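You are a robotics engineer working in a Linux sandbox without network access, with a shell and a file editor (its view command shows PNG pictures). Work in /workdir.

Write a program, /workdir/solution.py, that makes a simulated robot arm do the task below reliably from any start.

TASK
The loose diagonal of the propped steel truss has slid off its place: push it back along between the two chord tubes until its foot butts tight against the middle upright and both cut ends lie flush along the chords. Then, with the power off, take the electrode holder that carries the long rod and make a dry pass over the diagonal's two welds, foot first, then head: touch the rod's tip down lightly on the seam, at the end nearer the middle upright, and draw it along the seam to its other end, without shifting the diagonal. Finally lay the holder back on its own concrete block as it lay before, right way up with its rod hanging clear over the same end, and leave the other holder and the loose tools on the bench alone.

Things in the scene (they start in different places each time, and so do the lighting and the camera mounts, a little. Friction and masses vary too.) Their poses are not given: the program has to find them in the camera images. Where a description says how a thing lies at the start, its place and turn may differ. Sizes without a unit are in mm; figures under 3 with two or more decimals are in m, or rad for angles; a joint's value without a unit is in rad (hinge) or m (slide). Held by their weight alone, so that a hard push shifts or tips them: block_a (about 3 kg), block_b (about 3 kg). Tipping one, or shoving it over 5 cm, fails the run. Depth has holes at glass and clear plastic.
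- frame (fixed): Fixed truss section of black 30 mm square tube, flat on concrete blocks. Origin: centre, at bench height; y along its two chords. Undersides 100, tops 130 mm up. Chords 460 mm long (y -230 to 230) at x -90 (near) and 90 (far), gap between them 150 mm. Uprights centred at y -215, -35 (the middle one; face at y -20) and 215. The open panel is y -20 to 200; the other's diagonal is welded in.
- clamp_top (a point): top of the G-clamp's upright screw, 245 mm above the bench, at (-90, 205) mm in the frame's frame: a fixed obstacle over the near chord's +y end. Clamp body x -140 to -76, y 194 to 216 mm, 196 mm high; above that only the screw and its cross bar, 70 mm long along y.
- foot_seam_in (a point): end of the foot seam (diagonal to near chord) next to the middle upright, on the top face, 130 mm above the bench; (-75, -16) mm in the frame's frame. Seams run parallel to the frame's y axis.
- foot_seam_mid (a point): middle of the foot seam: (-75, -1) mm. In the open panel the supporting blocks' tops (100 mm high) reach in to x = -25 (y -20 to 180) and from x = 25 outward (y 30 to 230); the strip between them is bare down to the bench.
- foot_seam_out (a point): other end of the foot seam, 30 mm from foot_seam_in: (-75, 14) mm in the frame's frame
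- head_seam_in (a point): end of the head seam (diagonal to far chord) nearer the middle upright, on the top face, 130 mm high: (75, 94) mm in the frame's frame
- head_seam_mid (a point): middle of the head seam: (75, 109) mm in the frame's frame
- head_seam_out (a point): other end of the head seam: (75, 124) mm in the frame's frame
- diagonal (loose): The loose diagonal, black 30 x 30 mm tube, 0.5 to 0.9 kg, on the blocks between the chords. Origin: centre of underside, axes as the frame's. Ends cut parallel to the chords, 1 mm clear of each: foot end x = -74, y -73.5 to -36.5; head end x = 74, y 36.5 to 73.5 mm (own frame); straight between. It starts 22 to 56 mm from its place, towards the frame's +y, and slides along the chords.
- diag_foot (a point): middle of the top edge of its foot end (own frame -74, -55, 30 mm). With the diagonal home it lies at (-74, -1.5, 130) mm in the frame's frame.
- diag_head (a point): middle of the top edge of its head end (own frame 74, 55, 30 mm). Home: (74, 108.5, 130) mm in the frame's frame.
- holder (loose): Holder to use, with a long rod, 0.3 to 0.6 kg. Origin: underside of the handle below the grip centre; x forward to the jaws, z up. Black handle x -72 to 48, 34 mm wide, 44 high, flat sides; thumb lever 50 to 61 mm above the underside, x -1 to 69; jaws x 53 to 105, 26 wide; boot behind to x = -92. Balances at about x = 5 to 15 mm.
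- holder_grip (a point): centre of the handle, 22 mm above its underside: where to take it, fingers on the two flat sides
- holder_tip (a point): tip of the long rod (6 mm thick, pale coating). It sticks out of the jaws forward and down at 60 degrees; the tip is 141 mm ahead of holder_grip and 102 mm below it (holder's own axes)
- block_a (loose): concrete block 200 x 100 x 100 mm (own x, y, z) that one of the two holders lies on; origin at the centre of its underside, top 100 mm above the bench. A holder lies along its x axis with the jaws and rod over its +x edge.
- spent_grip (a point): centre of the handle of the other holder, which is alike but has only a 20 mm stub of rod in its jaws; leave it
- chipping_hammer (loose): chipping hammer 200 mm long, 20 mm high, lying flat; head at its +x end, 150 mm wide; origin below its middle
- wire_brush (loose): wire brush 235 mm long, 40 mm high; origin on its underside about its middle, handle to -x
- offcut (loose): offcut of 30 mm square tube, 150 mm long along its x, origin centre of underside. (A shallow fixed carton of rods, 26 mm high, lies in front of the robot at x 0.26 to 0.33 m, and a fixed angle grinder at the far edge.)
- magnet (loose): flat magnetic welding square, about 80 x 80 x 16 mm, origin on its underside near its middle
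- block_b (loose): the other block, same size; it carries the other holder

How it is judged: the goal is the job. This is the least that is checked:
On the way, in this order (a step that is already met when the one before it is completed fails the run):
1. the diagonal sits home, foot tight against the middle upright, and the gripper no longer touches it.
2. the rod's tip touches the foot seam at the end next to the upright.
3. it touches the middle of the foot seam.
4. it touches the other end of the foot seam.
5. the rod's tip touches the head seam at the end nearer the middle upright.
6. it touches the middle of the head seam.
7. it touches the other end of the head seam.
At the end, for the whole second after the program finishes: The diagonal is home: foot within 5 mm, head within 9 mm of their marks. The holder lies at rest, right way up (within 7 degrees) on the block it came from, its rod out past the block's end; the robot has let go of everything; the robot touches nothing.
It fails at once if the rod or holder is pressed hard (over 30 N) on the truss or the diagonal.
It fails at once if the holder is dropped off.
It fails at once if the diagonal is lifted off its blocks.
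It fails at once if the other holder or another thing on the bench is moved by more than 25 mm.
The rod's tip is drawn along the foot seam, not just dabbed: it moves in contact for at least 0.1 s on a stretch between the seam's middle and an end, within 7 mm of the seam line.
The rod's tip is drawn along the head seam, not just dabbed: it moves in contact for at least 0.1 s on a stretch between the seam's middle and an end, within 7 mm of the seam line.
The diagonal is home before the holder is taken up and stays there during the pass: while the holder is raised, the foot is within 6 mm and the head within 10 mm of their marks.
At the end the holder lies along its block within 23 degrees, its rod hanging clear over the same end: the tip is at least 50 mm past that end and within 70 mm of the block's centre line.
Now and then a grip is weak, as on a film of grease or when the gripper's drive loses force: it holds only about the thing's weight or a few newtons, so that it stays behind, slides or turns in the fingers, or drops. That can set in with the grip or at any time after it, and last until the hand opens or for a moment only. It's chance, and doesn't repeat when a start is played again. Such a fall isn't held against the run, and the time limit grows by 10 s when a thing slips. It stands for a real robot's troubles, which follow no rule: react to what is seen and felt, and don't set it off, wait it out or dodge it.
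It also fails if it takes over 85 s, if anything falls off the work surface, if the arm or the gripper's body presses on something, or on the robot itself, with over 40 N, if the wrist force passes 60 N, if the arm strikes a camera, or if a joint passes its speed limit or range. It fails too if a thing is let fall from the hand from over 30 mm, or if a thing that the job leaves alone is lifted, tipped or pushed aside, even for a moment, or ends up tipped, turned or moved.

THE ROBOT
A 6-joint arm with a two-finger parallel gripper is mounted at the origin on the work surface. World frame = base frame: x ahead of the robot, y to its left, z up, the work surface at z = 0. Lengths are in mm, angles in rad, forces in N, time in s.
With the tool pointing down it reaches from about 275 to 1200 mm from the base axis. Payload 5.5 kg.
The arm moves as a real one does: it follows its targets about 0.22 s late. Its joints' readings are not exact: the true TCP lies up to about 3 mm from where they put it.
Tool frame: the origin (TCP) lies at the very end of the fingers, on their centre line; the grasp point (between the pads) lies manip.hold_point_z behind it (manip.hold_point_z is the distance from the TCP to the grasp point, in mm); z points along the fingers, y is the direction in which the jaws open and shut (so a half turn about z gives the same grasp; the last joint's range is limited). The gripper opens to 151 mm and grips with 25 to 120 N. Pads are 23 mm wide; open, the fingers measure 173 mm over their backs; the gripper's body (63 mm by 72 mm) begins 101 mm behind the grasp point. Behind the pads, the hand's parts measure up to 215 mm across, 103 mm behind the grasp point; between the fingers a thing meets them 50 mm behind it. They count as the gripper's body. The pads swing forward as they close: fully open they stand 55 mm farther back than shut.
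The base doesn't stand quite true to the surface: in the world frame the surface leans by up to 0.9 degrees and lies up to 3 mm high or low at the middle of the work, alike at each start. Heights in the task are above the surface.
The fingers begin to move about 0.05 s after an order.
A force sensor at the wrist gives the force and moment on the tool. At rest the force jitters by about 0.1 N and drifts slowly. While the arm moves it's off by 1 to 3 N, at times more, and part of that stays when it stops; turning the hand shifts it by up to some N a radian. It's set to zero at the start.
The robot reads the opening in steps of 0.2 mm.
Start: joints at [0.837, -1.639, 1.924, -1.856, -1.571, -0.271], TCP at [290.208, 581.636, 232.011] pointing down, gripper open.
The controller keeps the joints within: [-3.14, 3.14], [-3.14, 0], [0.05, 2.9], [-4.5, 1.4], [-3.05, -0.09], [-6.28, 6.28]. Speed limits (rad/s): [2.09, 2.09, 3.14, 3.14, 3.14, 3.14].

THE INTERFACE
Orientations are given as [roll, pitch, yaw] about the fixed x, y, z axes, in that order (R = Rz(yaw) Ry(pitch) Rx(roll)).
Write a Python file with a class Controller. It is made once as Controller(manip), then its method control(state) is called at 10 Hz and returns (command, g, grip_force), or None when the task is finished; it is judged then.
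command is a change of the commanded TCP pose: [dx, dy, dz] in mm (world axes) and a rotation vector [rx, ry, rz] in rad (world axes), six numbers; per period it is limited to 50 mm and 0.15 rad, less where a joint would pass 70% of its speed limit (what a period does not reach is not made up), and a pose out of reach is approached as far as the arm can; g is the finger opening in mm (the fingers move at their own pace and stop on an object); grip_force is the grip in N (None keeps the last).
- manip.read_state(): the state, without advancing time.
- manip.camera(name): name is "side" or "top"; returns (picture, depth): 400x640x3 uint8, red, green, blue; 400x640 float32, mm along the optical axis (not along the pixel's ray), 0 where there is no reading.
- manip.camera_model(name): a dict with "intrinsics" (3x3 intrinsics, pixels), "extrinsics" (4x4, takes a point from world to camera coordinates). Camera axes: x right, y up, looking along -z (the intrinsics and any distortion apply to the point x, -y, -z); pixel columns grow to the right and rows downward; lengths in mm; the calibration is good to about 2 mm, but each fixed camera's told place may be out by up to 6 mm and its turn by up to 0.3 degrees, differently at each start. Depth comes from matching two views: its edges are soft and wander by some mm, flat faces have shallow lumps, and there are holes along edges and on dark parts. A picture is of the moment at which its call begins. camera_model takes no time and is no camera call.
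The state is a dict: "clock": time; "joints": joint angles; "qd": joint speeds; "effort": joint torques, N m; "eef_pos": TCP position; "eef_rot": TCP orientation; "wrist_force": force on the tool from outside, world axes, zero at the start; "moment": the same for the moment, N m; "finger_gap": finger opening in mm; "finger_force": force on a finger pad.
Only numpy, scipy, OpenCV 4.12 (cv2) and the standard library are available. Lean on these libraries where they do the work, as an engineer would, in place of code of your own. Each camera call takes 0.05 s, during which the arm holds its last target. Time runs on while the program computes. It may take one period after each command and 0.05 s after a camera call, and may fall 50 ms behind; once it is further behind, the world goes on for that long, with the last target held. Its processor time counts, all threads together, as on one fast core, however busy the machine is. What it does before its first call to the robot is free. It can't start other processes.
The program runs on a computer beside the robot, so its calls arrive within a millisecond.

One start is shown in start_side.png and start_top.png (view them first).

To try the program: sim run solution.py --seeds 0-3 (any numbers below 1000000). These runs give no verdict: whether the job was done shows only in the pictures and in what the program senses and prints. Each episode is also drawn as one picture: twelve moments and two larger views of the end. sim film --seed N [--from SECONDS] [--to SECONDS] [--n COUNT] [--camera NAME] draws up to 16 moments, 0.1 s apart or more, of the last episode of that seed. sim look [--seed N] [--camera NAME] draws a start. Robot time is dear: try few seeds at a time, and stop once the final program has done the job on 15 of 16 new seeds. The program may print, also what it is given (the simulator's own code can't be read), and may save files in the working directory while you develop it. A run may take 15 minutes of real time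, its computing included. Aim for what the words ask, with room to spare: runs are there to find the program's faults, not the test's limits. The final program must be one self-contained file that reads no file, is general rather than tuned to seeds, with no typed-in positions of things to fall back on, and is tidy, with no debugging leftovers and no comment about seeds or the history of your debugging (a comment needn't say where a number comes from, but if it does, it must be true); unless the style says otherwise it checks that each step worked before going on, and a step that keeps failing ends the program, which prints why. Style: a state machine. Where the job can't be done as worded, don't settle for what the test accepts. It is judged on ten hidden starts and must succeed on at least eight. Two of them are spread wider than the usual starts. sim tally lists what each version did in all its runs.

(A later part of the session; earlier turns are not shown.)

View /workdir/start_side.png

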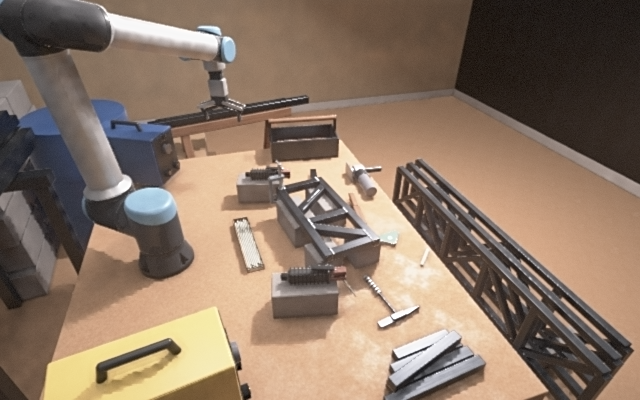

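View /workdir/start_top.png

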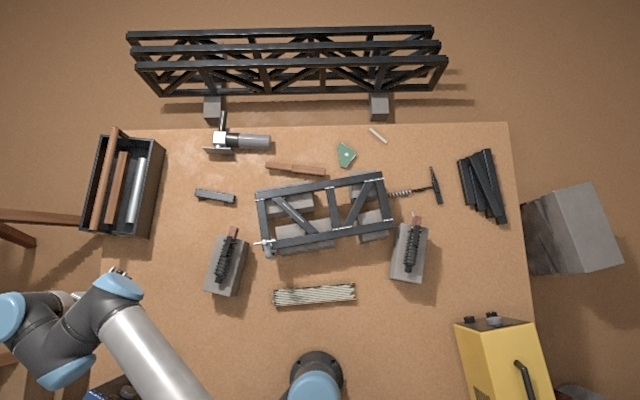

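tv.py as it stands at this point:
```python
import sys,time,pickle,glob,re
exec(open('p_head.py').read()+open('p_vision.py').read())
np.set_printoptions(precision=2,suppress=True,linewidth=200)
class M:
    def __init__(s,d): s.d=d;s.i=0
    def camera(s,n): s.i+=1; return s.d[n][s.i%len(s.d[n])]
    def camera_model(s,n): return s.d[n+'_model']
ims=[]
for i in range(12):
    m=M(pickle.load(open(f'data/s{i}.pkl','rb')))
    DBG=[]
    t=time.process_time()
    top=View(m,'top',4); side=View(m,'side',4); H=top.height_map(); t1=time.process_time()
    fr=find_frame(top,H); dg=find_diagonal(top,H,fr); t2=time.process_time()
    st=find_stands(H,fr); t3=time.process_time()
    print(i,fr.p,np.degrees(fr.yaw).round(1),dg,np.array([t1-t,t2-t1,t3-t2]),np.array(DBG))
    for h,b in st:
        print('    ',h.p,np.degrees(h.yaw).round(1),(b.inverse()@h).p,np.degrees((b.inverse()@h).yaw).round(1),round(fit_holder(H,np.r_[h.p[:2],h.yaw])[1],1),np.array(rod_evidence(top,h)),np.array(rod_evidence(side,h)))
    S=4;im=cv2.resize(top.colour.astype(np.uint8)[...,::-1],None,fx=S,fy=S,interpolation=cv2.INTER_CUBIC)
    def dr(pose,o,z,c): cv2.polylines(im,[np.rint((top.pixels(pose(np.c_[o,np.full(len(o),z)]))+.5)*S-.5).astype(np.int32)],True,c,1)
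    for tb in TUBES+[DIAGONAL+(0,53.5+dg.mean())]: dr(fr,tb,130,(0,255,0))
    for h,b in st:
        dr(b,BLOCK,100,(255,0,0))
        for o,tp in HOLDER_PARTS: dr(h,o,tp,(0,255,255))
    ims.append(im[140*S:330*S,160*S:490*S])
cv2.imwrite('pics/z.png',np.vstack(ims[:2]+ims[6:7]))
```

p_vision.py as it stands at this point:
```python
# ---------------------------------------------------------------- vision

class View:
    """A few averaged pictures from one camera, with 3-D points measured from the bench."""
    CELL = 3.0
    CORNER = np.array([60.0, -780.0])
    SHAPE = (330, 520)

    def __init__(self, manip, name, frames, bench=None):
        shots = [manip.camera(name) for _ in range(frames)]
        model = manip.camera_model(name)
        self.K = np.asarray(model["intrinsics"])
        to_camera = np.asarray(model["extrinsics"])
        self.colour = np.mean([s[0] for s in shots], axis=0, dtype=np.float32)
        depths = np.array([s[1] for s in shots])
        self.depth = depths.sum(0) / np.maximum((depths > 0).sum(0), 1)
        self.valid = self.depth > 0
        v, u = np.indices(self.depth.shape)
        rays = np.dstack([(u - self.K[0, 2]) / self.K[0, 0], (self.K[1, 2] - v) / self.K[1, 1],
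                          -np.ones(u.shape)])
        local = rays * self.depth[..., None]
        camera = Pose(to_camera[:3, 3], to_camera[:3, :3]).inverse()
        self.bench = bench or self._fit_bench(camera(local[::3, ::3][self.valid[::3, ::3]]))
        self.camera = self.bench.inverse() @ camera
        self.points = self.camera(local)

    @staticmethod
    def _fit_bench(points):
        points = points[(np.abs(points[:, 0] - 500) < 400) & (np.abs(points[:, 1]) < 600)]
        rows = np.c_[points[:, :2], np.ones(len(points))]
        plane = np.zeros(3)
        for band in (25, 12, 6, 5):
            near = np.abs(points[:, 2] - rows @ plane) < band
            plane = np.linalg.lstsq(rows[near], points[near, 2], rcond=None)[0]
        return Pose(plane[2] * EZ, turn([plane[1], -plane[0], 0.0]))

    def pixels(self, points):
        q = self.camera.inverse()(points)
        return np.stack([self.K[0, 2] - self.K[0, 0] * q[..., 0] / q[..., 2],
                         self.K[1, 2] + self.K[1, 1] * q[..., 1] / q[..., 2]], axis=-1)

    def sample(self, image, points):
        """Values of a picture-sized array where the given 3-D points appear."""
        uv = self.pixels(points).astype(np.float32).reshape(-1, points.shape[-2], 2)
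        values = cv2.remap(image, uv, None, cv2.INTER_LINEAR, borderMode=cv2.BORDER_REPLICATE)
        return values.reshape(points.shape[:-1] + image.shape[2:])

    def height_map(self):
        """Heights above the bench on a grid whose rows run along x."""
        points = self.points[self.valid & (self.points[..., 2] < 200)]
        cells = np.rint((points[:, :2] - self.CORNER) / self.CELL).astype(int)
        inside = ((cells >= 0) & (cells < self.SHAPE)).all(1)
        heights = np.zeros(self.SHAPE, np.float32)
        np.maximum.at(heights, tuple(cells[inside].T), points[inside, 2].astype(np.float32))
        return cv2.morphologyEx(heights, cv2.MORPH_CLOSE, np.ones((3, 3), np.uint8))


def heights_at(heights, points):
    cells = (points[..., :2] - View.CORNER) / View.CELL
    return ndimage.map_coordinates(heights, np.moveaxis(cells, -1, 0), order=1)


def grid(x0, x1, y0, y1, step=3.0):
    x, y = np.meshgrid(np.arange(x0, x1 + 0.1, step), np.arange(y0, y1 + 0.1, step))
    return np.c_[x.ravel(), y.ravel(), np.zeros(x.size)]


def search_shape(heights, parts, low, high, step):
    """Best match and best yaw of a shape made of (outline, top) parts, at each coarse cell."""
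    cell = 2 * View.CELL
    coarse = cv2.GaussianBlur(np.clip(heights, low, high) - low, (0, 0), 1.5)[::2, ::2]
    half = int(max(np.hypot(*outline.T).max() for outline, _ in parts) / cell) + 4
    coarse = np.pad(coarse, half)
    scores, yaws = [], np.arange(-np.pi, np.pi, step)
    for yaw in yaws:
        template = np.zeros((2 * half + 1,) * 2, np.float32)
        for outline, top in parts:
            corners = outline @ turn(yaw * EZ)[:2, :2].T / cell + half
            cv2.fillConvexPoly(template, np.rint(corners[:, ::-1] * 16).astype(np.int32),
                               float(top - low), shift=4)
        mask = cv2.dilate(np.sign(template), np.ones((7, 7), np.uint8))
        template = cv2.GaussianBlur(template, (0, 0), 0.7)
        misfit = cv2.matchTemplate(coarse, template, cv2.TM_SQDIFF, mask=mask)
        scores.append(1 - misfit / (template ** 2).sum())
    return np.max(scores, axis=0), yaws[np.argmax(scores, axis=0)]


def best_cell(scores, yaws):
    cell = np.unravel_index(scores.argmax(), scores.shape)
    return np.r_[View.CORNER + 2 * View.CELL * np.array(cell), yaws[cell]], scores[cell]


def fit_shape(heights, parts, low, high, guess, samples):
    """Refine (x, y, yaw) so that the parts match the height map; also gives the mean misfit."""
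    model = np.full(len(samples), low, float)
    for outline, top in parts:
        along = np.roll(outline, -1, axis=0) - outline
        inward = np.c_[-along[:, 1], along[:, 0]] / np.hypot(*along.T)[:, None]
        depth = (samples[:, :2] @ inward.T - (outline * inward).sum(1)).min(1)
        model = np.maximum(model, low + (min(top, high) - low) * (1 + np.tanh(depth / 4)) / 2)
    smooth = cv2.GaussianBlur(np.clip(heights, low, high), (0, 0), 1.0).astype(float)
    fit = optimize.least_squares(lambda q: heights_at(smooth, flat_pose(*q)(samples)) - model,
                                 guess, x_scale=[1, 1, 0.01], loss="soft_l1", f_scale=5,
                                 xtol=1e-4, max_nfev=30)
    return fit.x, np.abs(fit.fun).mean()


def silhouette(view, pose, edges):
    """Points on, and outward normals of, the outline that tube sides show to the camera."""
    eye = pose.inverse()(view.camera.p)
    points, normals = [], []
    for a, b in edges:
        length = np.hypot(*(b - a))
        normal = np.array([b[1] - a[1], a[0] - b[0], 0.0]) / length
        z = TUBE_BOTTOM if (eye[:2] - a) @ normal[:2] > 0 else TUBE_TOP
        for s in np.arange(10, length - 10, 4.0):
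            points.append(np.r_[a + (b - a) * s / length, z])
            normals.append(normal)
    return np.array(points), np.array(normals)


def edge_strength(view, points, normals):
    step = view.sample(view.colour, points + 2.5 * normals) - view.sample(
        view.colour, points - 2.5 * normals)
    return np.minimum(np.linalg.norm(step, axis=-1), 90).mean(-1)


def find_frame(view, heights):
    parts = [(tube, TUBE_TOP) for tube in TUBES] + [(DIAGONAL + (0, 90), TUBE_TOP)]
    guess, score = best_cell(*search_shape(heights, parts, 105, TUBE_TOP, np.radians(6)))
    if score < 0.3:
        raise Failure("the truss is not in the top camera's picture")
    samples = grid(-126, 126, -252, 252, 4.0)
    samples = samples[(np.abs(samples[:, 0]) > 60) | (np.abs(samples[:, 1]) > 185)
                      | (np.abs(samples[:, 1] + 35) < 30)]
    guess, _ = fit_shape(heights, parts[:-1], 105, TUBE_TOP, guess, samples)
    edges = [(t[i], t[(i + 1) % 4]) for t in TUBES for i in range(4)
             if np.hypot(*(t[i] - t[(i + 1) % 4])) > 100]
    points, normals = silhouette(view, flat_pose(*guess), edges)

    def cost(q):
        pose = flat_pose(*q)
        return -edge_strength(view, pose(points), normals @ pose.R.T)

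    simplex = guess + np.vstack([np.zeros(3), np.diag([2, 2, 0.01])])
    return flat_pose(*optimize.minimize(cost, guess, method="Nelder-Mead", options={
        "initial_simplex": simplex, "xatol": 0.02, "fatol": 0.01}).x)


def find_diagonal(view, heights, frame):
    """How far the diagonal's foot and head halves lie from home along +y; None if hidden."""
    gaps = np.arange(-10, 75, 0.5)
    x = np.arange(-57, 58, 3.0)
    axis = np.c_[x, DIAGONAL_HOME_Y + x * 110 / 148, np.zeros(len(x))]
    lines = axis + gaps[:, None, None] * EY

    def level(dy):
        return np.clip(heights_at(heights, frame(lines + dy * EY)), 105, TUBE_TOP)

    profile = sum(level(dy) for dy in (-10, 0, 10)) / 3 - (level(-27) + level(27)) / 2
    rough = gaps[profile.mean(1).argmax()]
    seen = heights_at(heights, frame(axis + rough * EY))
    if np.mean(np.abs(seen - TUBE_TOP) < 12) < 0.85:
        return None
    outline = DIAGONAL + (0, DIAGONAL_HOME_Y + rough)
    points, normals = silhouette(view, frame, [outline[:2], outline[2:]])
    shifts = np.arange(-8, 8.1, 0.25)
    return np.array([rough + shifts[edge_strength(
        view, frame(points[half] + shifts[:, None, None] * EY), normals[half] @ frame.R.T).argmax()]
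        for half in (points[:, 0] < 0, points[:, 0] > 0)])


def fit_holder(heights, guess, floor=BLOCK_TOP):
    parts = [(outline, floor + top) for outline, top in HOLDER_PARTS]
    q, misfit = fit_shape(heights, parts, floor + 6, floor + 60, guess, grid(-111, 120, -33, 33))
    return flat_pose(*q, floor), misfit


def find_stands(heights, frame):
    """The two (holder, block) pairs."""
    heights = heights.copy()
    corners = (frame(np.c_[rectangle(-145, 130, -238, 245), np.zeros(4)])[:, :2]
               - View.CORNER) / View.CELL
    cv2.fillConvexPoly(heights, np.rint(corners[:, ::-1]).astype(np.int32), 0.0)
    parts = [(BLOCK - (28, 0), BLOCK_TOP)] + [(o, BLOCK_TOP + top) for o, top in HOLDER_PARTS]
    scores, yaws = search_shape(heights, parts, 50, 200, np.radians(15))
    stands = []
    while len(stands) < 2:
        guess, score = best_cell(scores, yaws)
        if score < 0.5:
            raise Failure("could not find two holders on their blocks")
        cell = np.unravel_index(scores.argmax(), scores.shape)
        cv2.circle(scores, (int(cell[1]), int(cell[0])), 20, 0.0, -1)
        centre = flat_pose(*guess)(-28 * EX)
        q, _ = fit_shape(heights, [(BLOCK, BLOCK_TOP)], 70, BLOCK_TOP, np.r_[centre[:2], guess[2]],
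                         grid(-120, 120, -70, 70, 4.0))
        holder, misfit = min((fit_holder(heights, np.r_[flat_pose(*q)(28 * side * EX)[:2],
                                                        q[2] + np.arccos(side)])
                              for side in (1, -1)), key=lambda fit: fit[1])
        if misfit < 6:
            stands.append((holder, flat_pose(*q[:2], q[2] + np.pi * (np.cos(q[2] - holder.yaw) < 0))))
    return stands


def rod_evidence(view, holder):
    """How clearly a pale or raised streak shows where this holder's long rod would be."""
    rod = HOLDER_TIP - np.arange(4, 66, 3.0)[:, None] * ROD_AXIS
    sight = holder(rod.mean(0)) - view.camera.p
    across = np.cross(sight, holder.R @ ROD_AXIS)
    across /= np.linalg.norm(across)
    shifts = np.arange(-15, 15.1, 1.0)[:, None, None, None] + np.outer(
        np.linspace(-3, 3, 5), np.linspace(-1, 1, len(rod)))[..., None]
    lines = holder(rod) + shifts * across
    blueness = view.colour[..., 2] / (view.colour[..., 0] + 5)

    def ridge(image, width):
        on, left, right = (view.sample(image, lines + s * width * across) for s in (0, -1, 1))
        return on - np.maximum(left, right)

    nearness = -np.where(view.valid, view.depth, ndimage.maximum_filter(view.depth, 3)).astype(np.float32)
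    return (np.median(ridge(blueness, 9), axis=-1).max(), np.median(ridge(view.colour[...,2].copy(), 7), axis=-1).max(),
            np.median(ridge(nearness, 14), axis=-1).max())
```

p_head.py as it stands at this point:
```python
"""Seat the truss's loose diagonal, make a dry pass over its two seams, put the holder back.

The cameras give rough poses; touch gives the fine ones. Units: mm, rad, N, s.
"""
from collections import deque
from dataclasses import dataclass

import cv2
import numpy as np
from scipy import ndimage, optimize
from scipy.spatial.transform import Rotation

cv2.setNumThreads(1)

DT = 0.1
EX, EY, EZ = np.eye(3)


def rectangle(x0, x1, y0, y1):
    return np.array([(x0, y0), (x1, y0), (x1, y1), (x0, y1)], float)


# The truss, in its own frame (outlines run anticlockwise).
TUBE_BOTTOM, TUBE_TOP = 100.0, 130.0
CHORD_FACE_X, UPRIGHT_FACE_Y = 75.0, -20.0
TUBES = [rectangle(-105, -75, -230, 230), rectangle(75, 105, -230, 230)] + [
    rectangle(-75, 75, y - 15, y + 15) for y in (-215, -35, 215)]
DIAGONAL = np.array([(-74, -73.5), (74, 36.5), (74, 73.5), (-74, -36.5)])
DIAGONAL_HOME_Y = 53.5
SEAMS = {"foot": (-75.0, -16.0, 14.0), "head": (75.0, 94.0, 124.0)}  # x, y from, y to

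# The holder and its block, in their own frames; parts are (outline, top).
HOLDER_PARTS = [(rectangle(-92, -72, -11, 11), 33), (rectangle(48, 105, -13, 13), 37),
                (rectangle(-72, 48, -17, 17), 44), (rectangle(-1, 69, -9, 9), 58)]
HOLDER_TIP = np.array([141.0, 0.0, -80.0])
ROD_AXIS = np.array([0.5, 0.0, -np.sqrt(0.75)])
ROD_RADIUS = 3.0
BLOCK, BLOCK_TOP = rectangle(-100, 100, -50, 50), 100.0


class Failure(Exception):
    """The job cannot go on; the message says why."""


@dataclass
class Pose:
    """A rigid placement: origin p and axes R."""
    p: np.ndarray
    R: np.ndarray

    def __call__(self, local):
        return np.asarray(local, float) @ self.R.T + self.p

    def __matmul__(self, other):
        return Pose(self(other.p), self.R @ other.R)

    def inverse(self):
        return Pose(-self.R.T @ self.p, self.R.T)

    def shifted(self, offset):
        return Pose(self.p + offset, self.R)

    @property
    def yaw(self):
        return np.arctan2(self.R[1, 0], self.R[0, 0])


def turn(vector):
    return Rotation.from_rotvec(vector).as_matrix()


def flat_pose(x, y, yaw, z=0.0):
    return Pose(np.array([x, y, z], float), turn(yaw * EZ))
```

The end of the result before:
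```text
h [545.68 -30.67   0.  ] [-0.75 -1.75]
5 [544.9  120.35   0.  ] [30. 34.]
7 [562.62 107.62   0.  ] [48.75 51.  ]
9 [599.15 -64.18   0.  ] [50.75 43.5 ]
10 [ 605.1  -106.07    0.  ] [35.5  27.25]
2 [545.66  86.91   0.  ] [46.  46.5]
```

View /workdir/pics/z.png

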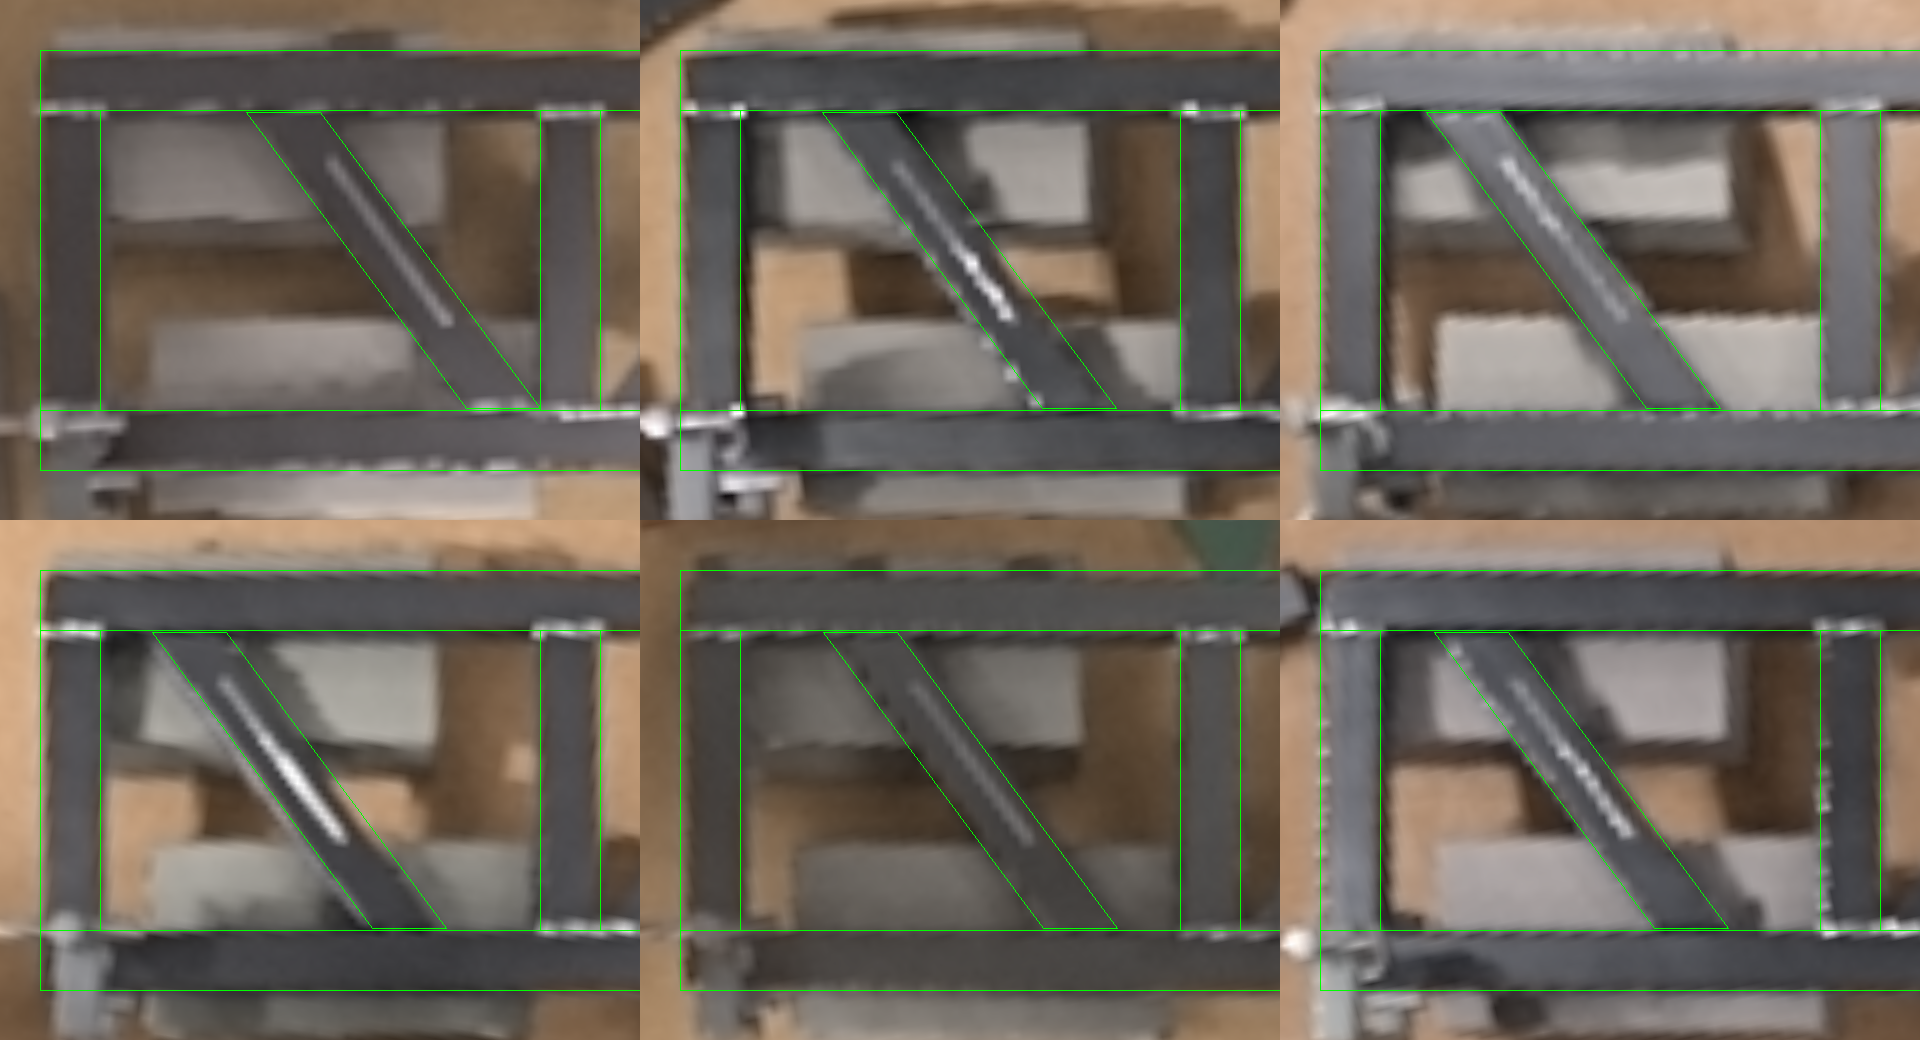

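```bash
cd /workdir; python3 - <<'E'
s=open('p_vision.py').read()
a=s.index("def rod_evidence")
s=s[:a]+'''def rod_evidence(view, holder):
    """How clearly a pale, raised streak shows where this holder's long rod would be: 0 to 2.5."""
    rod = holder(HOLDER_TIP - np.arange(4, 60, 3.0)[:, None] * ROD_AXIS)
    across = np.cross(rod.mean(0) - view.camera.p, holder.R @ ROD_AXIS)
    across /= np.linalg.norm(across)
    shifts = np.arange(-15, 15.1, 1.0)[:, None, None] + np.outer(
        np.linspace(-3, 3, 5), np.linspace(-1, 1, len(rod)))
    lines = rod + shifts[..., None] * across
    depth = np.where(view.valid, view.depth, ndimage.maximum_filter(view.depth, 3)).astype(np.float32)
    in_sight = view.sample(depth, lines) > -view.camera.inverse()(lines)[..., 2] - 25
    blue = view.colour[..., 2].copy()

    def ridge(image, width, full):
        on, left, right = (view.sample(image, lines + s * width * across) for s in (0, -1, 1))
        return np.clip(np.median((on - np.maximum(left, right)) * in_sight, axis=-1).max() / full, 0, 1)

    return (ridge(blue / (view.colour[..., 0] + 5), 9, 0.04) + ridge(blue, 7, 20) / 2
            + ridge(-depth, 14, 20))


'''
s=s.replace('''    return np.array([rough + shifts[edge_strength(
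        view, frame(points[half] + shifts[:, None, None] * EY), normals[half] @ frame.R.T).argmax()]
        for half in (points[:, 0] < 0, points[:, 0] > 0)])
''','''    strength = edge_strength(view, frame(points + shifts[:, None, None] * EY), normals @ frame.R.T)
    return rough + shifts[strength.argmax()] / 2
''').replace("shifts = np.arange(-8, 8.1, 0.25)","shifts = np.arange(-6, 6.1, 0.25)").replace("How far the diagonal's foot and head halves lie from home along +y; None if hidden.","How far the diagonal lies from home along +y, from depth and colour alike; None if hidden.")
open('p_vision.py','w').write(s)
s=open('tv.py').read()
s=s.replace("dg.mean()","dg")
open('tv.py','w').write(s)
E
cat > p_ctl.py <<'E'
# ---------------------------------------------------------------- motion

class Upset(Exception):
    """A step met something it did not expect; the state machine recovers."""


class Arm:
    """Motion steps. Each is a generator that yields once per control period."""

    def __init__(self):
        self.sent = self.target = None
        self.opening, self.grip = 0.0, 40.0
        self.holding = False
        self.forces = deque(maxlen=3)
        self.pose = None

    def update(self, state):
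        before = self.pose
        self.pose = Pose(np.array(state["eef_pos"], float),
                         Rotation.from_euler("xyz", state["eef_rot"]).as_matrix())
        self.speed = np.linalg.norm(self.pose.p - before.p) / DT if before else 0.0
        self.clock = state["clock"]
        self.force = np.array(state["wrist_force"], float)
        self.forces.append(self.force)
        self.gap, self.pad_force = state["finger_gap"], state["finger_force"]
        if self.sent is None:
            self.sent = self.target = self.pose

    def command(self):
        step = np.r_[self.target.p - self.sent.p,
                     Rotation.from_matrix(self.target.R @ self.sent.R.T).as_rotvec()]
        self.sent = self.target
        return step, self.opening, self.grip

    def tick(self, periods=1):
        for _ in range(periods):
            yield
            if self.holding and self.gap < HANDLE_WIDTH - 12:
                self.holding = False
                self.target = self.pose
                raise Upset("the holder has left the hand")

    def move(self, goal, limit=None):
        """Straight move with a smooth start and stop; gives up at a force change over limit."""
        start, rest = self.target, self.force
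        rotation = Rotation.from_matrix(goal.R @ start.R.T).as_rotvec()
        distance = np.linalg.norm(goal.p - start.p)
        acceleration = 600.0 if self.holding else 1200.0
        duration = max(distance / 280, np.linalg.norm(rotation) / 0.7,
                       np.pi * np.sqrt(distance / (2 * acceleration)))
        periods = int(duration / DT) + 1
        for share in (1 - np.cos(np.linspace(0, np.pi, periods + 1)[1:])) / 2:
            self.target = Pose(start.p + share * (goal.p - start.p), turn(share * rotation) @ start.R)
            yield from self.tick()
            if limit and np.linalg.norm(self.force - rest) > limit:
                self.target = self.pose
                raise Upset("something is in the way")

    def rise_to(self, height):
        if self.target.p[2] < height:
            yield from self.move(self.target.shifted((height - self.target.p[2]) * EZ))

    def travel(self, goal, height):
        """Up to the height, across, and stop above the goal."""
        yield from self.rise_to(height)
        yield from self.move(goal.shifted(max(height - goal.p[2], 0) * EZ))

    def settle(self):
        """Wait for the arm to catch up with its target, and make up any shortfall."""
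        for _ in range(2):
            yield from self.tick(2)
            for _ in range(10):
                if self.speed < 6:
                    break
                yield from self.tick()
            if np.linalg.norm(self.target.p - self.pose.p) < 4:
                return
            goal, self.sent, self.target = self.target, self.pose, self.pose
            yield from self.move(goal, limit=15)
        raise Upset("the arm does not reach its target")

    def feel(self, direction, stages, threshold, rest=None):
        """Advance through (distance, speed) stages until resisted; gives the force, or None."""
        if rest is None:
            yield from self.settle()
            rest = self.force
        for distance, speed in stages:
            for _ in range(int(round(max(distance, 0) / (speed * DT)))):
                self.target = self.target.shifted(direction * speed * DT)
                yield from self.tick()
                resistance = (rest - self.force) @ direction
                if resistance > threshold:
                    self.target = Pose(self.pose.p, self.target.R)
                    return resistance
        return None

    def set_fingers(self, opening):
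        self.opening = opening
        yield from self.tick(2)
        for _ in range(15):
            before = self.gap
            yield from self.tick()
            if abs(self.gap - before) < 0.5:
                return


# ---------------------------------------------------------------- the job

POINT_DOWN = np.diag([1.0, -1.0, -1.0])
CLEAR_OF_CLAMP, CLEAR_OF_TUBES = 275.0, 175.0
CLAMP_BAR_END = np.array([-90.0, 240.0, 0.0])

# The shut fingers push on the diagonal's side, towards its head: pushed nearer its foot it
# would swing round, whereas this way the chords keep it square.
DIAGONAL_ANGLE = np.arctan2(110, 148)
DIAGONAL_NORMAL = np.array([-np.sin(DIAGONAL_ANGLE), np.cos(DIAGONAL_ANGLE), 0.0])
PUSH_END = (np.array([24.0, DIAGONAL_HOME_Y + 18.5 + 24 * np.tan(DIAGONAL_ANGLE), 113.0])
            + 11.5 * DIAGONAL_NORMAL)

# The fingertips' place in the holder's frame: at its balance point, clear of the block.
GRIP = Pose(np.array([9.0, 0.0, 8.0]), turn(np.pi * EZ) @ POINT_DOWN)
HANDLE_WIDTH, GRIP_OPENING, GRIP_FORCE = 34.0, 58.0, 120.0
TIP_CENTRE = HOLDER_TIP - ROD_RADIUS * ROD_AXIS
TIP_STIFFNESS = 3.0  # N/mm, roughly, at the tip of the held rod
TOUCH_FORCE, DRAW_FORCE, DRAW_SPEED = 2.0, 3.0, 14.0


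class Controller:
    """State machine: each state is a generator that returns the next state, or None when done.

    survey -> push -> inspect -> pick_up -> find_truss -> draw_seam (twice) -> put_back -> inspect

    inspect decides from the camera what is left to do. An Upset leads to put_back if the holder
    is still in the hand and to inspect if not.
    """
    MAX_VISITS = {"survey": 3, "push": 3, "inspect": 9, "pick_up": 5, "find_truss": 4,
                  "draw_seam": 6, "put_back": 6}

    def __init__(self, manip):
        self.manip = manip
        self.arm = Arm()
        self.visits = dict.fromkeys(self.MAX_VISITS, 0)
        self.seams_left = list(SEAMS)
        self.seated = False
        self.trouble = "none"
        self.running = self.run()

    def control(self, state):
        self.arm.update(state)
        try:
            next(self.running)
        except StopIteration:
            self.say("done")
            return None
        except Failure as failure:
            self.say(f"giving up: {failure}")
            return None
        return self.arm.command()

    def run(self):
        state = self.survey
        while state:
            name = state.__name__
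            self.visits[name] += 1
            if self.visits[name] > self.MAX_VISITS[name]:
                raise Failure(f"{name} keeps failing; the last trouble: {self.trouble}")
            try:
                state = yield from state()
            except Upset as upset:
                self.trouble = str(upset)
                self.say(f"{name}: {upset}")
                state = (state if name == "survey" else
                         self.put_back if self.arm.holding else self.inspect)

    def say(self, text):
        print(f"{self.arm.clock:5.1f} s  {text}")

    # ---- states

    def survey(self):
        """Find the truss, the diagonal and the holder that carries the long rod."""
        yield
        frames = 4 * self.visits["survey"]
        top, side = View(self.manip, "top", frames), View(self.manip, "side", frames)
        heights = top.height_map()
        self.frame = find_frame(top, heights)
        self.gap = find_diagonal(top, heights, self.frame)
        if self.gap is None:
            raise Upset("the diagonal cannot be seen")
        stands = find_stands(heights, self.frame)
        evidence = [rod_evidence(top, holder) + rod_evidence(side, holder) for holder, _ in stands]
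        if abs(evidence[0] - evidence[1]) < 0.6:
            raise Upset("cannot tell which holder has the long rod")
        self.rest, self.block = stands[int(np.argmax(evidence))]
        self.holder = self.rest

        # Poses are kept as the top camera sees them; self.bench carries them into the arm's world.
        self.camera_bench = top.bench
        middle = self.frame.p
        height = np.clip((top.bench(middle)[2] + side.bench(middle)[2]) / 2, -3, 3)
        lean = Rotation.from_matrix([top.bench.R, side.bench.R]).mean().as_matrix()
        self.bench = Pose(middle + height * EZ - lean @ middle, lean)
        self.say(f"the diagonal is {self.gap:.0f} mm from home; rod evidence "
                 f"{max(evidence):.1f} against {min(evidence):.1f}")
        return self.push

    def push(self):
        """Slide the diagonal along the chords until the middle upright stops it."""
        arm, frame = self.arm, self.bench @ self.frame
        self.seated = False
        run = self.gap + min(18.0, 72 - self.gap)
        start = frame @ Pose(PUSH_END + run * EY, turn((DIAGONAL_ANGLE + np.pi / 2) * EZ) @ POINT_DOWN)
        arm.opening = 0.0
        yield from arm.travel(start, CLEAR_OF_CLAMP)
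        yield from arm.move(start.shifted(29 * EZ))
        if (yield from arm.feel(-EZ, [(29, 22)], 5.0)):
            self.gap += 6
            raise Upset("the fingers came down on a tube")
        yield from arm.move(start)
        along = -frame.R[:, 1]
        stopped = yield from arm.feel(along, [(run - 10, 25), (26, 10)], 12.0)
        short = frame.inverse()(arm.pose.p)[1] - PUSH_END[1]
        yield from arm.tick(2)
        yield from arm.move(arm.target.shifted(frame.R @ (8 * DIAGONAL_NORMAL)))
        if not stopped or abs(short) > 15:
            raise Upset(f"the push did not stop at the upright ({short:+.0f} mm)")
        self.seated = True
        self.push_error = short
        self.say(f"the diagonal stopped {short:+.1f} mm from where the camera put its home")
        return self.inspect

    def inspect(self):
        """Stand aside, look at the diagonal and the holder, and choose what to do next."""
        arm = self.arm
        side = np.sign(self.rest.p[1])
        grip = self.bench @ self.rest @ GRIP
        yield from arm.travel(grip.shifted([-30, side * 130, 220]), CLEAR_OF_CLAMP)
        arm.opening = GRIP_OPENING
        yield from arm.tick(2)
        view = View(self.manip, "top", 4, self.camera_bench)
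        heights = view.height_map()
        gap = find_diagonal(view, heights, self.frame)
        if gap is None:
            raise Upset("the diagonal cannot be seen")
        if not self.seated or gap > 6:
            self.trouble = f"the diagonal is {gap:.0f} mm from home"
            self.say(self.trouble)
            self.gap = gap
            return self.push
        self.holder, misfit = fit_holder(heights, np.r_[self.rest.p[:2], self.rest.yaw])
        if misfit > 6:
            raise Failure("the holder is not on its block")
        off = self.rest.inverse() @ self.holder
        self.say(f"seen: diagonal {gap:+.1f} mm from home, holder {off.p[0]:+.0f}, {off.p[1]:+.0f} mm "
                 f"and {np.degrees(off.yaw):+.0f} deg from where it lay")
        in_place = -6 < off.p[0] < 15 and abs(off.p[1]) < 18 and abs(off.yaw) < np.radians(10)
        return None if in_place and not self.seams_left else self.pick_up

    def pick_up(self):
        """Grip the handle, lift it a little and check that its weight comes along."""
        arm = self.arm
        correction = self.bench.R @ self.frame.R @ DIAGONAL_NORMAL * DIAGONAL_NORMAL[1] * self.push_error
        self.correction = correction
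        grip = (self.bench @ self.holder @ GRIP).shifted(correction)
        away = grip.p[:2] - (self.bench @ self.frame)(CLAMP_BAR_END)[:2]
        swerve = np.r_[away, 0] / np.linalg.norm(away) * np.clip(85 - np.linalg.norm(away), 0, 10)
        yield from arm.travel(grip.shifted(swerve), CLEAR_OF_CLAMP)
        yield from arm.move(grip.shifted(swerve + 50 * EZ), limit=12)
        yield from arm.move(grip.shifted(50 * EZ), limit=12)
        if (yield from arm.feel(-EZ, [(20, 25), (30, 50)], 6.0)):
            raise Upset("the fingers met something on the way down to the handle")
        yield from arm.move(grip)
        yield from arm.settle()
        empty = arm.force
        arm.grip = GRIP_FORCE
        yield from arm.set_fingers(0.0)
        if abs(arm.gap - HANDLE_WIDTH) > 7:
            yield from arm.set_fingers(GRIP_OPENING)
            raise Upset("the fingers did not close on the handle")
        arm.holding = True
        yield from arm.move(grip.shifted(10 * EZ))
        yield from arm.settle()
        self.weight = empty[2] - arm.force[2]
        if self.weight < 2.2 or arm.pad_force < GRIP_FORCE / 2:
            raise Upset(f"the grip is weak (it bears {self.weight:.1f} N)")
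        self.say(f"holding the holder ({self.weight:.1f} N)")
        return self.find_truss if self.seams_left else self.put_back

    def find_truss(self):
        """Touch the far chord's top and side and the middle upright's side with the rod's tip."""
        arm = self.arm
        self.truss = (self.bench @ self.frame).shifted(self.correction)
        self.heading = next((a for a in np.radians([20, 35, 50]) if np.hypot(
            *self.hand_at([-CHORD_FACE_X, 0, TUBE_TOP], a).p[:2]) > 310), np.radians(65))
        level = TUBE_TOP + ROD_RADIUS
        above = self.hand_at([90, 0, level + 28])
        yield from arm.travel(above, self.carry_height())
        yield from arm.move(above, limit=8)
        height = yield from self.probe(-EZ, [(20, 25), (18, 8)], level)
        if abs(height) > 7:
            raise Upset(f"the holder has moved in the hand (tip {height:+.0f} mm)")

        depth = 7.0
        yield from arm.move(self.hand_at([90, 0, level + 6]))
        yield from arm.move(self.hand_at([54, 2, level + 6]))
        yield from arm.move(self.hand_at([54, 2, TUBE_TOP - depth]), limit=8)
        across = yield from self.probe(EX, [(8, 20), (26, 10)], CHORD_FACE_X - ROD_RADIUS)
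        yield from arm.move(self.hand_at([62, 2, TUBE_TOP - depth]))
        slant = np.arctan(-ROD_AXIS[0] / ROD_AXIS[2] * np.sin(self.heading))
        along = yield from self.probe(-EY, [(8, 20), (26, 10)], UPRIGHT_FACE_Y
                                      + depth * np.tan(slant) + ROD_RADIUS / np.cos(slant))
        yield from arm.move(self.hand_at([62, -8, TUBE_TOP - depth]))
        yield from arm.move(self.hand_at([62, -8, level + 15]))
        self.say(f"touch corrects the truss by {across:+.1f}, {along:+.1f}, {height:+.1f} mm")
        return self.draw_seam

    def draw_seam(self):
        """Touch down at the next seam's inner end and draw the tip along it under a light force."""
        arm, name = self.arm, self.seams_left[0]
        x, first, last = SEAMS[name]
        x += np.sign(x) * 1.0  # on the chord's lip, so that the drag does not go to the diagonal
        level = TUBE_TOP + ROD_RADIUS
        yield from arm.move(self.hand_at([x, first - 1, level + 15]), limit=8)
        yield from arm.move(self.hand_at([x, first - 1, level + 4]), limit=8)
        yield from arm.settle()
        yield from arm.tick(2)
        rest, up = np.mean(arm.forces, axis=0), self.truss.R[:, 2]
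        if not (yield from arm.feel(-up, [(10, 5)], TOUCH_FORCE, rest)):
            raise Upset("the tip gives way: the holder turns in the hand")
        z = landing = self.tip()[2]
        if abs(landing - level + TOUCH_FORCE / TIP_STIFFNESS) > 3.5:
            raise Upset("the holder has moved in the hand")
        path = np.r_[np.full(2, first - 1), np.arange(first - 1, last + 1, DRAW_SPEED * DT),
                     np.full(5, last + 1)]
        pressed = []
        for y in path:
            pressed.append((arm.force - rest) @ up)
            z += np.clip(0.2 * (pressed[-1] - DRAW_FORCE) / TIP_STIFFNESS, -0.3, 1.0)
            if abs(z - landing) > 3.5:
                raise Upset("the tip gives way: the holder turns in the hand")
            arm.target = self.hand_at([x, y, z])
            yield from arm.tick()
        if np.mean(np.array(pressed) > 1.0) < 0.9 or min(pressed[-3:]) < 1.0:
            raise Upset(f"the tip lost the {name} seam")
        yield from arm.move(self.hand_at([x, last + 1, level + 15]))
        self.say(f"{name} seam drawn with {min(pressed):.1f} to {max(pressed):.1f} N, "
                 f"{landing - level:+.1f} mm from the expected height")
        self.seams_left.pop(0)
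        return self.draw_seam if self.seams_left else self.put_back

    def put_back(self):
        """Lower the holder until its block bears it, and let go."""
        arm = self.arm
        goal = (self.bench @ self.rest @ GRIP).shifted(self.correction)
        if np.linalg.norm((goal.p - arm.target.p)[:2]) > 25:
            yield from arm.travel(goal, self.carry_height())
            yield from arm.move(goal.shifted(35 * EZ), limit=8)
        drop = arm.target.p[2] - goal.p[2]
        if not (yield from arm.feel(-EZ, [(drop - 9, 20), (20, 9)], 7.0)):
            self.say("no contact felt with the block")
        yield from arm.tick(2)
        arm.holding = False
        yield from arm.set_fingers(GRIP_OPENING - 6)
        return self.inspect

    # ---- helpers

    def carry_height(self):
        """Height of the hand at which the rod's tip clears all between the block and the seams."""
        past_clamp = self.frame.inverse()(self.rest.p)[1] > 0
        return (CLEAR_OF_CLAMP if past_clamp else CLEAR_OF_TUBES) + GRIP.p[2] - HOLDER_TIP[2]

    def hand_at(self, tip, heading=None):
        """The hand's pose that puts the centre of the rod's round tip at a point of the truss."""
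        axes = turn((self.heading if heading is None else heading) * EZ)
        return self.truss @ Pose(np.asarray(tip, float) - axes @ TIP_CENTRE, axes) @ GRIP

    def tip(self):
        return (self.truss.inverse() @ self.arm.pose @ GRIP.inverse())(TIP_CENTRE)

    def probe(self, direction, stages, expected):
        """Feel along an axis of the truss and shift the truss to match; gives the shift."""
        force = yield from self.arm.feel(self.truss.R @ direction, stages, TOUCH_FORCE)
        if not force:
            raise Upset("the tip gives way: the holder turns in the hand")
        axis = np.abs(direction)
        shift = (self.tip() - direction * force / TIP_STIFFNESS) @ axis - expected
        self.truss = self.truss.shifted(self.truss.R @ axis * shift)
        return shift
E
cat > dev_tail.py <<'E'

import pickle as _pk, os as _os, time as _tm
_Base=Controller
class _M:
    def __init__(s,m): s.m=m; s.shots=[]; s.hold_point_z=m.hold_point_z
    def camera(s,n):
        r=s.m.camera(n); s.shots.append((s.m.read_state()['clock'],n,r)); return r
    def camera_model(s,n): return s.m.camera_model(n)
    def read_state(s): return s.m.read_state()
class Controller(_Base):
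    def __init__(s,m):
        s.mm=_M(m); _Base.__init__(s,s.mm); s.log=[]; s.fn='/workdir/data/r%d_%d.pkl'%(_tm.time()*1000%1e9,_os.getpid()); print(s.fn)
    def control(s,st):
        r=_Base.control(s,st)
        g=s.running.gi_yieldfrom if s.running.gi_frame else None
        s.log.append((g.__name__ if g else '',st,s.arm.target.p.copy()))
        if r is None:
            _pk.dump(dict(log=s.log,shots=s.mm.shots,top_model=s.mm.camera_model('top'),side_model=s.mm.camera_model('side')),open(s.fn,'wb'))
        elif len(s.log)%20==0: _pk.dump(dict(log=s.log),open(s.fn,'wb'))
        return r
E
cat > mk.sh <<'E'
cat p_head.py p_vision.py p_ctl.py > solution.py; cat solution.py dev_tail.py > dev.py
E
cat > run.sh <<'E'
sh mk.sh; sim run ${2:-dev.py} --seeds $1 > o.txt; python3 - <<'P'
import re,os
t=open('o.txt').read()
for s,f in re.findall(r'seed (\d+):(?:(?!\nseed ).)*?(/workdir/data/r\S+pkl)',t,re.S):
    if os.path.exists(f): os.rename(f,'data/run%s.pkl'%s)
P
grep -v 'pkl$\|printed:' o.txt | sed 's/(forces smoothed.*limit)//'
E
sed -i 's/raise Failure("the truss/raise Upset("the truss/; s/raise Failure("could not find two/raise Upset("could not find two/' p_vision.py
python3 - <<'E'
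s=open('p_ctl.py').read()
u='''class Upset(Exception):
    """A step met something it did not expect; the state machine recovers."""


'''
open('p_ctl.py','w').write(s.replace(u,''))
s=open('p_head.py').read()
open('p_head.py','w').write(s.replace('@dataclass\n',u+'@dataclass\n'))
E
OMP_NUM_THREADS=1 python3 tv.py | cut -c1-200; sh run.sh 1-4
```

```text
0 [528.79 -93.9    0.  ] -12.4 48.875 [0.21 0.95 0.65] []
     [475.14 321.52 100.  ] -27.9 [ 20.09   3.3  100.  ] 2.1 3.7 0.3056464 0.0
     [ 438.31 -413.67  100.  ] -24.0 [ 28.55  -4.51 100.  ] -6.1 3.1 2.4954712 2.3725708
1 [623.44 -41.     0.  ] 11.7 35.75 [0.2  0.93 0.57] []
     [341.83 407.44 100.  ] 3.6 [ 22.26  -1.49 100.  ] 3.1 3.3 2.1597168 0.40922117
     [ 379.44 -320.98  100.  ] 15.9 [ 24.19  -1.86 100.  ] 5.3 3.1 0.17323817 0.008740234
2 [545.66  86.91   0.  ] -10.4 45.0 [0.15 0.95 0.63] []
     [ 372.03 -388.73  100.  ] -14.8 [ 32.02  -3.01 100.  ] -3.1 3.0 2.457788 0.9360797
     [428.12 501.23 100.  ] 15.6 [ 24.96   6.57 100.  ] -3.6 3.6 0.09839414 0.0
3 [516.91 -22.31   0.  ] 1.8 35.0 [0.13 0.94 0.65] []
     [421.91 377.95 100.  ] 20.1 [ 33.12  -2.28 100.  ] 4.1 3.2 0.29493317 0.0
     [ 427.28 -351.88  100.  ] -6.1 [ 25.86   0.1  100.  ] -6.3 3.0 2.5 2.5
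4 [579.51  76.32   0.  ] -10.7 36.5 [0.17 0.88 0.57] []
     [377.17 403.46 100.  ] 1.6 [ 31.13  -2.93 100.  ] 2.8 3.4 2.3605957 0.0
     [ 429.97 -401.44  100.  ] 12.7 [ 32.18  -0.17 100.  ] 1.8 2.8 0.19053617 0.2052545
5 [544.9  120.35   0.  ] -5.5 32.125 [0.12 0.93 0.65] []
     [409.12 446.   100.  ] 23.7 [ 23.87   5.74 100.  ] 2.6 2.8 0.32417947 0.0
     [ 394.32 -308.06  100.  ] -10.2 [ 25.71  -0.38 100.  ] -0.2 3.1 2.5 1.5282905
6 [545.5  -30.39   0.  ] -2.8 42.125 [0.13 1.   0.67] []
     [480.16 287.94 100.  ] 3.3 [ 20.5   -2.38 100.  ] 3.2 2.8 0.5455864 0.0
     [ 411.85 -349.98  100.  ] 12.5 [ 22.5    3.52 100.  ] 1.3 3.0 2.5 1.9450777
7 [562.62 107.62   0.  ] -6.9 50.5 [0.17 0.99 0.71] []
     [ 473.27 -484.82  100.  ] -13.8 [ 23.29  -0.1  100.  ] -5.5 3.9 0.12917086 0.030740583
     [356.44 397.22 100.  ] -10.0 [ 31.85   1.42 100.  ] -3.2 3.3 0.12227173 0.0
8 [540.73 -31.46   0.  ] 7.2 34.75 [0.14 0.94 0.66] []
     [380.99 393.36 100.  ] -20.8 [ 19.95  -1.08 100.  ] -6.2 3.1 0.0816916 0.01737671
     [ 451.53 -368.66  100.  ] -4.1 [ 25.83   2.96 100.  ] 5.0 3.4 1.759578 2.5
9 [599.15 -64.18   0.  ] 6.8 50.75 [0.15 0.92 0.7 ] []
     [ 383.32 -319.24  100.  ] -17.4 [ 28.43  -2.75 100.  ] -1.9 3.0 2.5 1.5044124
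     [515.11 427.74 100.  ] 26.3 [ 33.03   7.15 100.  ] 4.9 2.6 0.87094444 0.0
10 [ 605.1  -106.07    0.  ] -8.8 27.375 [0.17 1.01 0.73] []
     [ 479.98 -435.85  100.  ] 5.8 [ 31.53  -2.47 100.  ] 3.7 3.6 0.19964793 0.11782478
     [408.11 459.78 100.  ] -8.4 [ 29.13  -1.65 100.  ] -1.4 3.2 1.8488443 0.95442367
11 [ 584.63 -107.68    0.  ] -11.5 50.625 [0.15 0.85 0.56] []
     [ 388.14 -427.08  100.  ] -9.9 [ 21.08  -0.96 100.  ] 0.2 3.3 0.44999462 0.0
     [423.62 280.22 100.  ] 7.2 [ 26.73   5.51 100.  ] 7.2 2.6 2.5 1.283509
seed 1: ran (58.23 s, 0.43 s of it while the program computed)
  peaks : {'wrist_N': 20.48, 'joint_speed': 0.54}
      0.1 s  the diagonal is 36 mm from home; rod evidence 2.7 against 0.1
     11.3 s  the diagonal stopped -13.9 mm from where the camera put its home
     14.5 s  seen: diagonal -0.5 mm from home, holder +0, +1 mm and -1 deg from where it lay
     19.8 s  holding the holder (4.7 N)
     33.6 s  touch corrects the truss by -0.8, -1.9, +2.9 mm
     40.1 s  foot seam drawn with 2.1 to 3.3 N, -0.2 mm from the expected height
     46.9 s  head seam drawn with 1.1 to 3.8 N, -1.2 mm from the expected height
     56.7 s  seen: diagonal -0.8 mm from home, holder -2, -2 mm and -0 deg from where it lay
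     56.7 s  done
seed 2: ran (56.03 s, 0.53 s of it while the program computed)
  peaks : {'wrist_N': 19.18, 'joint_speed': 0.47}
      0.1 s  the diagonal is 45 mm from home; rod evidence 3.6 against 0.1
      9.9 s  the diagonal stopped +1.4 mm from where the camera put its home
     13.7 s  seen: diagonal -2.5 mm from home, holder +1, -0 mm and +0 deg from where it lay
     19.0 s  holding the holder (5.4 N)
     32.2 s  touch corrects the truss by +1.5, -1.4, -0.5 mm
     38.5 s  foot seam drawn with 2.2 to 3.6 N, +0.7 mm from the expected height
     45.3 s  head seam drawn with 0.2 to 4.0 N, -1.3 mm from the expected height
     54.5 s  seen: diagonal -3.1 mm from home, holder -0, +2 mm and +1 deg from where it lay
     54.5 s  done
seed 3: ran (53.43 s, 0.53 s of it while the program computed)
  peaks : {'wrist_N': 20.57, 'joint_speed': 0.54}
      0.1 s  the diagonal is 36 mm from home; rod evidence 5.0 against 0.2
      9.6 s  the diagonal stopped +2.1 mm from where the camera put its home
     12.8 s  seen: diagonal -2.0 mm from home, holder +0, -0 mm and +0 deg from where it lay
     18.1 s  holding the holder (4.7 N)
     30.1 s  touch corrects the truss by -0.5, +1.3, +2.7 mm
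     36.5 s  foot seam drawn with 2.0 to 3.3 N, +0.2 mm from the expected height
     43.1 s  head seam drawn with 0.6 to 3.5 N, -0.3 mm from the expected height
     51.9 s  seen: diagonal -2.0 mm from home, holder +0, -4 mm and -1 deg from where it lay
     51.9 s  done
seed 4: ran (55.45 s, 0.45 s of it while the program computed)
  peaks : {'wrist_N': 22.66, 'joint_speed': 0.46}
      0.1 s  the diagonal is 36 mm from home; rod evidence 2.5 against 0.3
      9.8 s  the diagonal stopped -0.3 mm from where the camera put its home
     12.6 s  seen: diagonal -1.0 mm from home, holder +0, +0 mm and -0 deg from where it lay
     17.9 s  holding the holder (3.9 N)
     31.1 s  touch corrects the truss by -0.4, +1.6, +2.1 mm
     37.6 s  foot seam drawn with 1.6 to 3.2 N, -0.1 mm from the expected height
     44.4 s  head seam drawn with 0.2 to 6.3 N, -1.1 mm from the expected height
     53.9 s  seen: diagonal -1.9 mm from home, holder -0, -2 mm and -1 deg from where it lay
     53.9 s  done
seed 1 drawn, picture: /workdir/pics/film_18_1.png
seed 2 drawn, picture: /workdir/pics/film_18_2.png
seed 3 drawn, picture: /workdir/pics/film_18_3.png
seed 4 drawn, picture: /workdir/pics/film_18_4.png
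4 run
```

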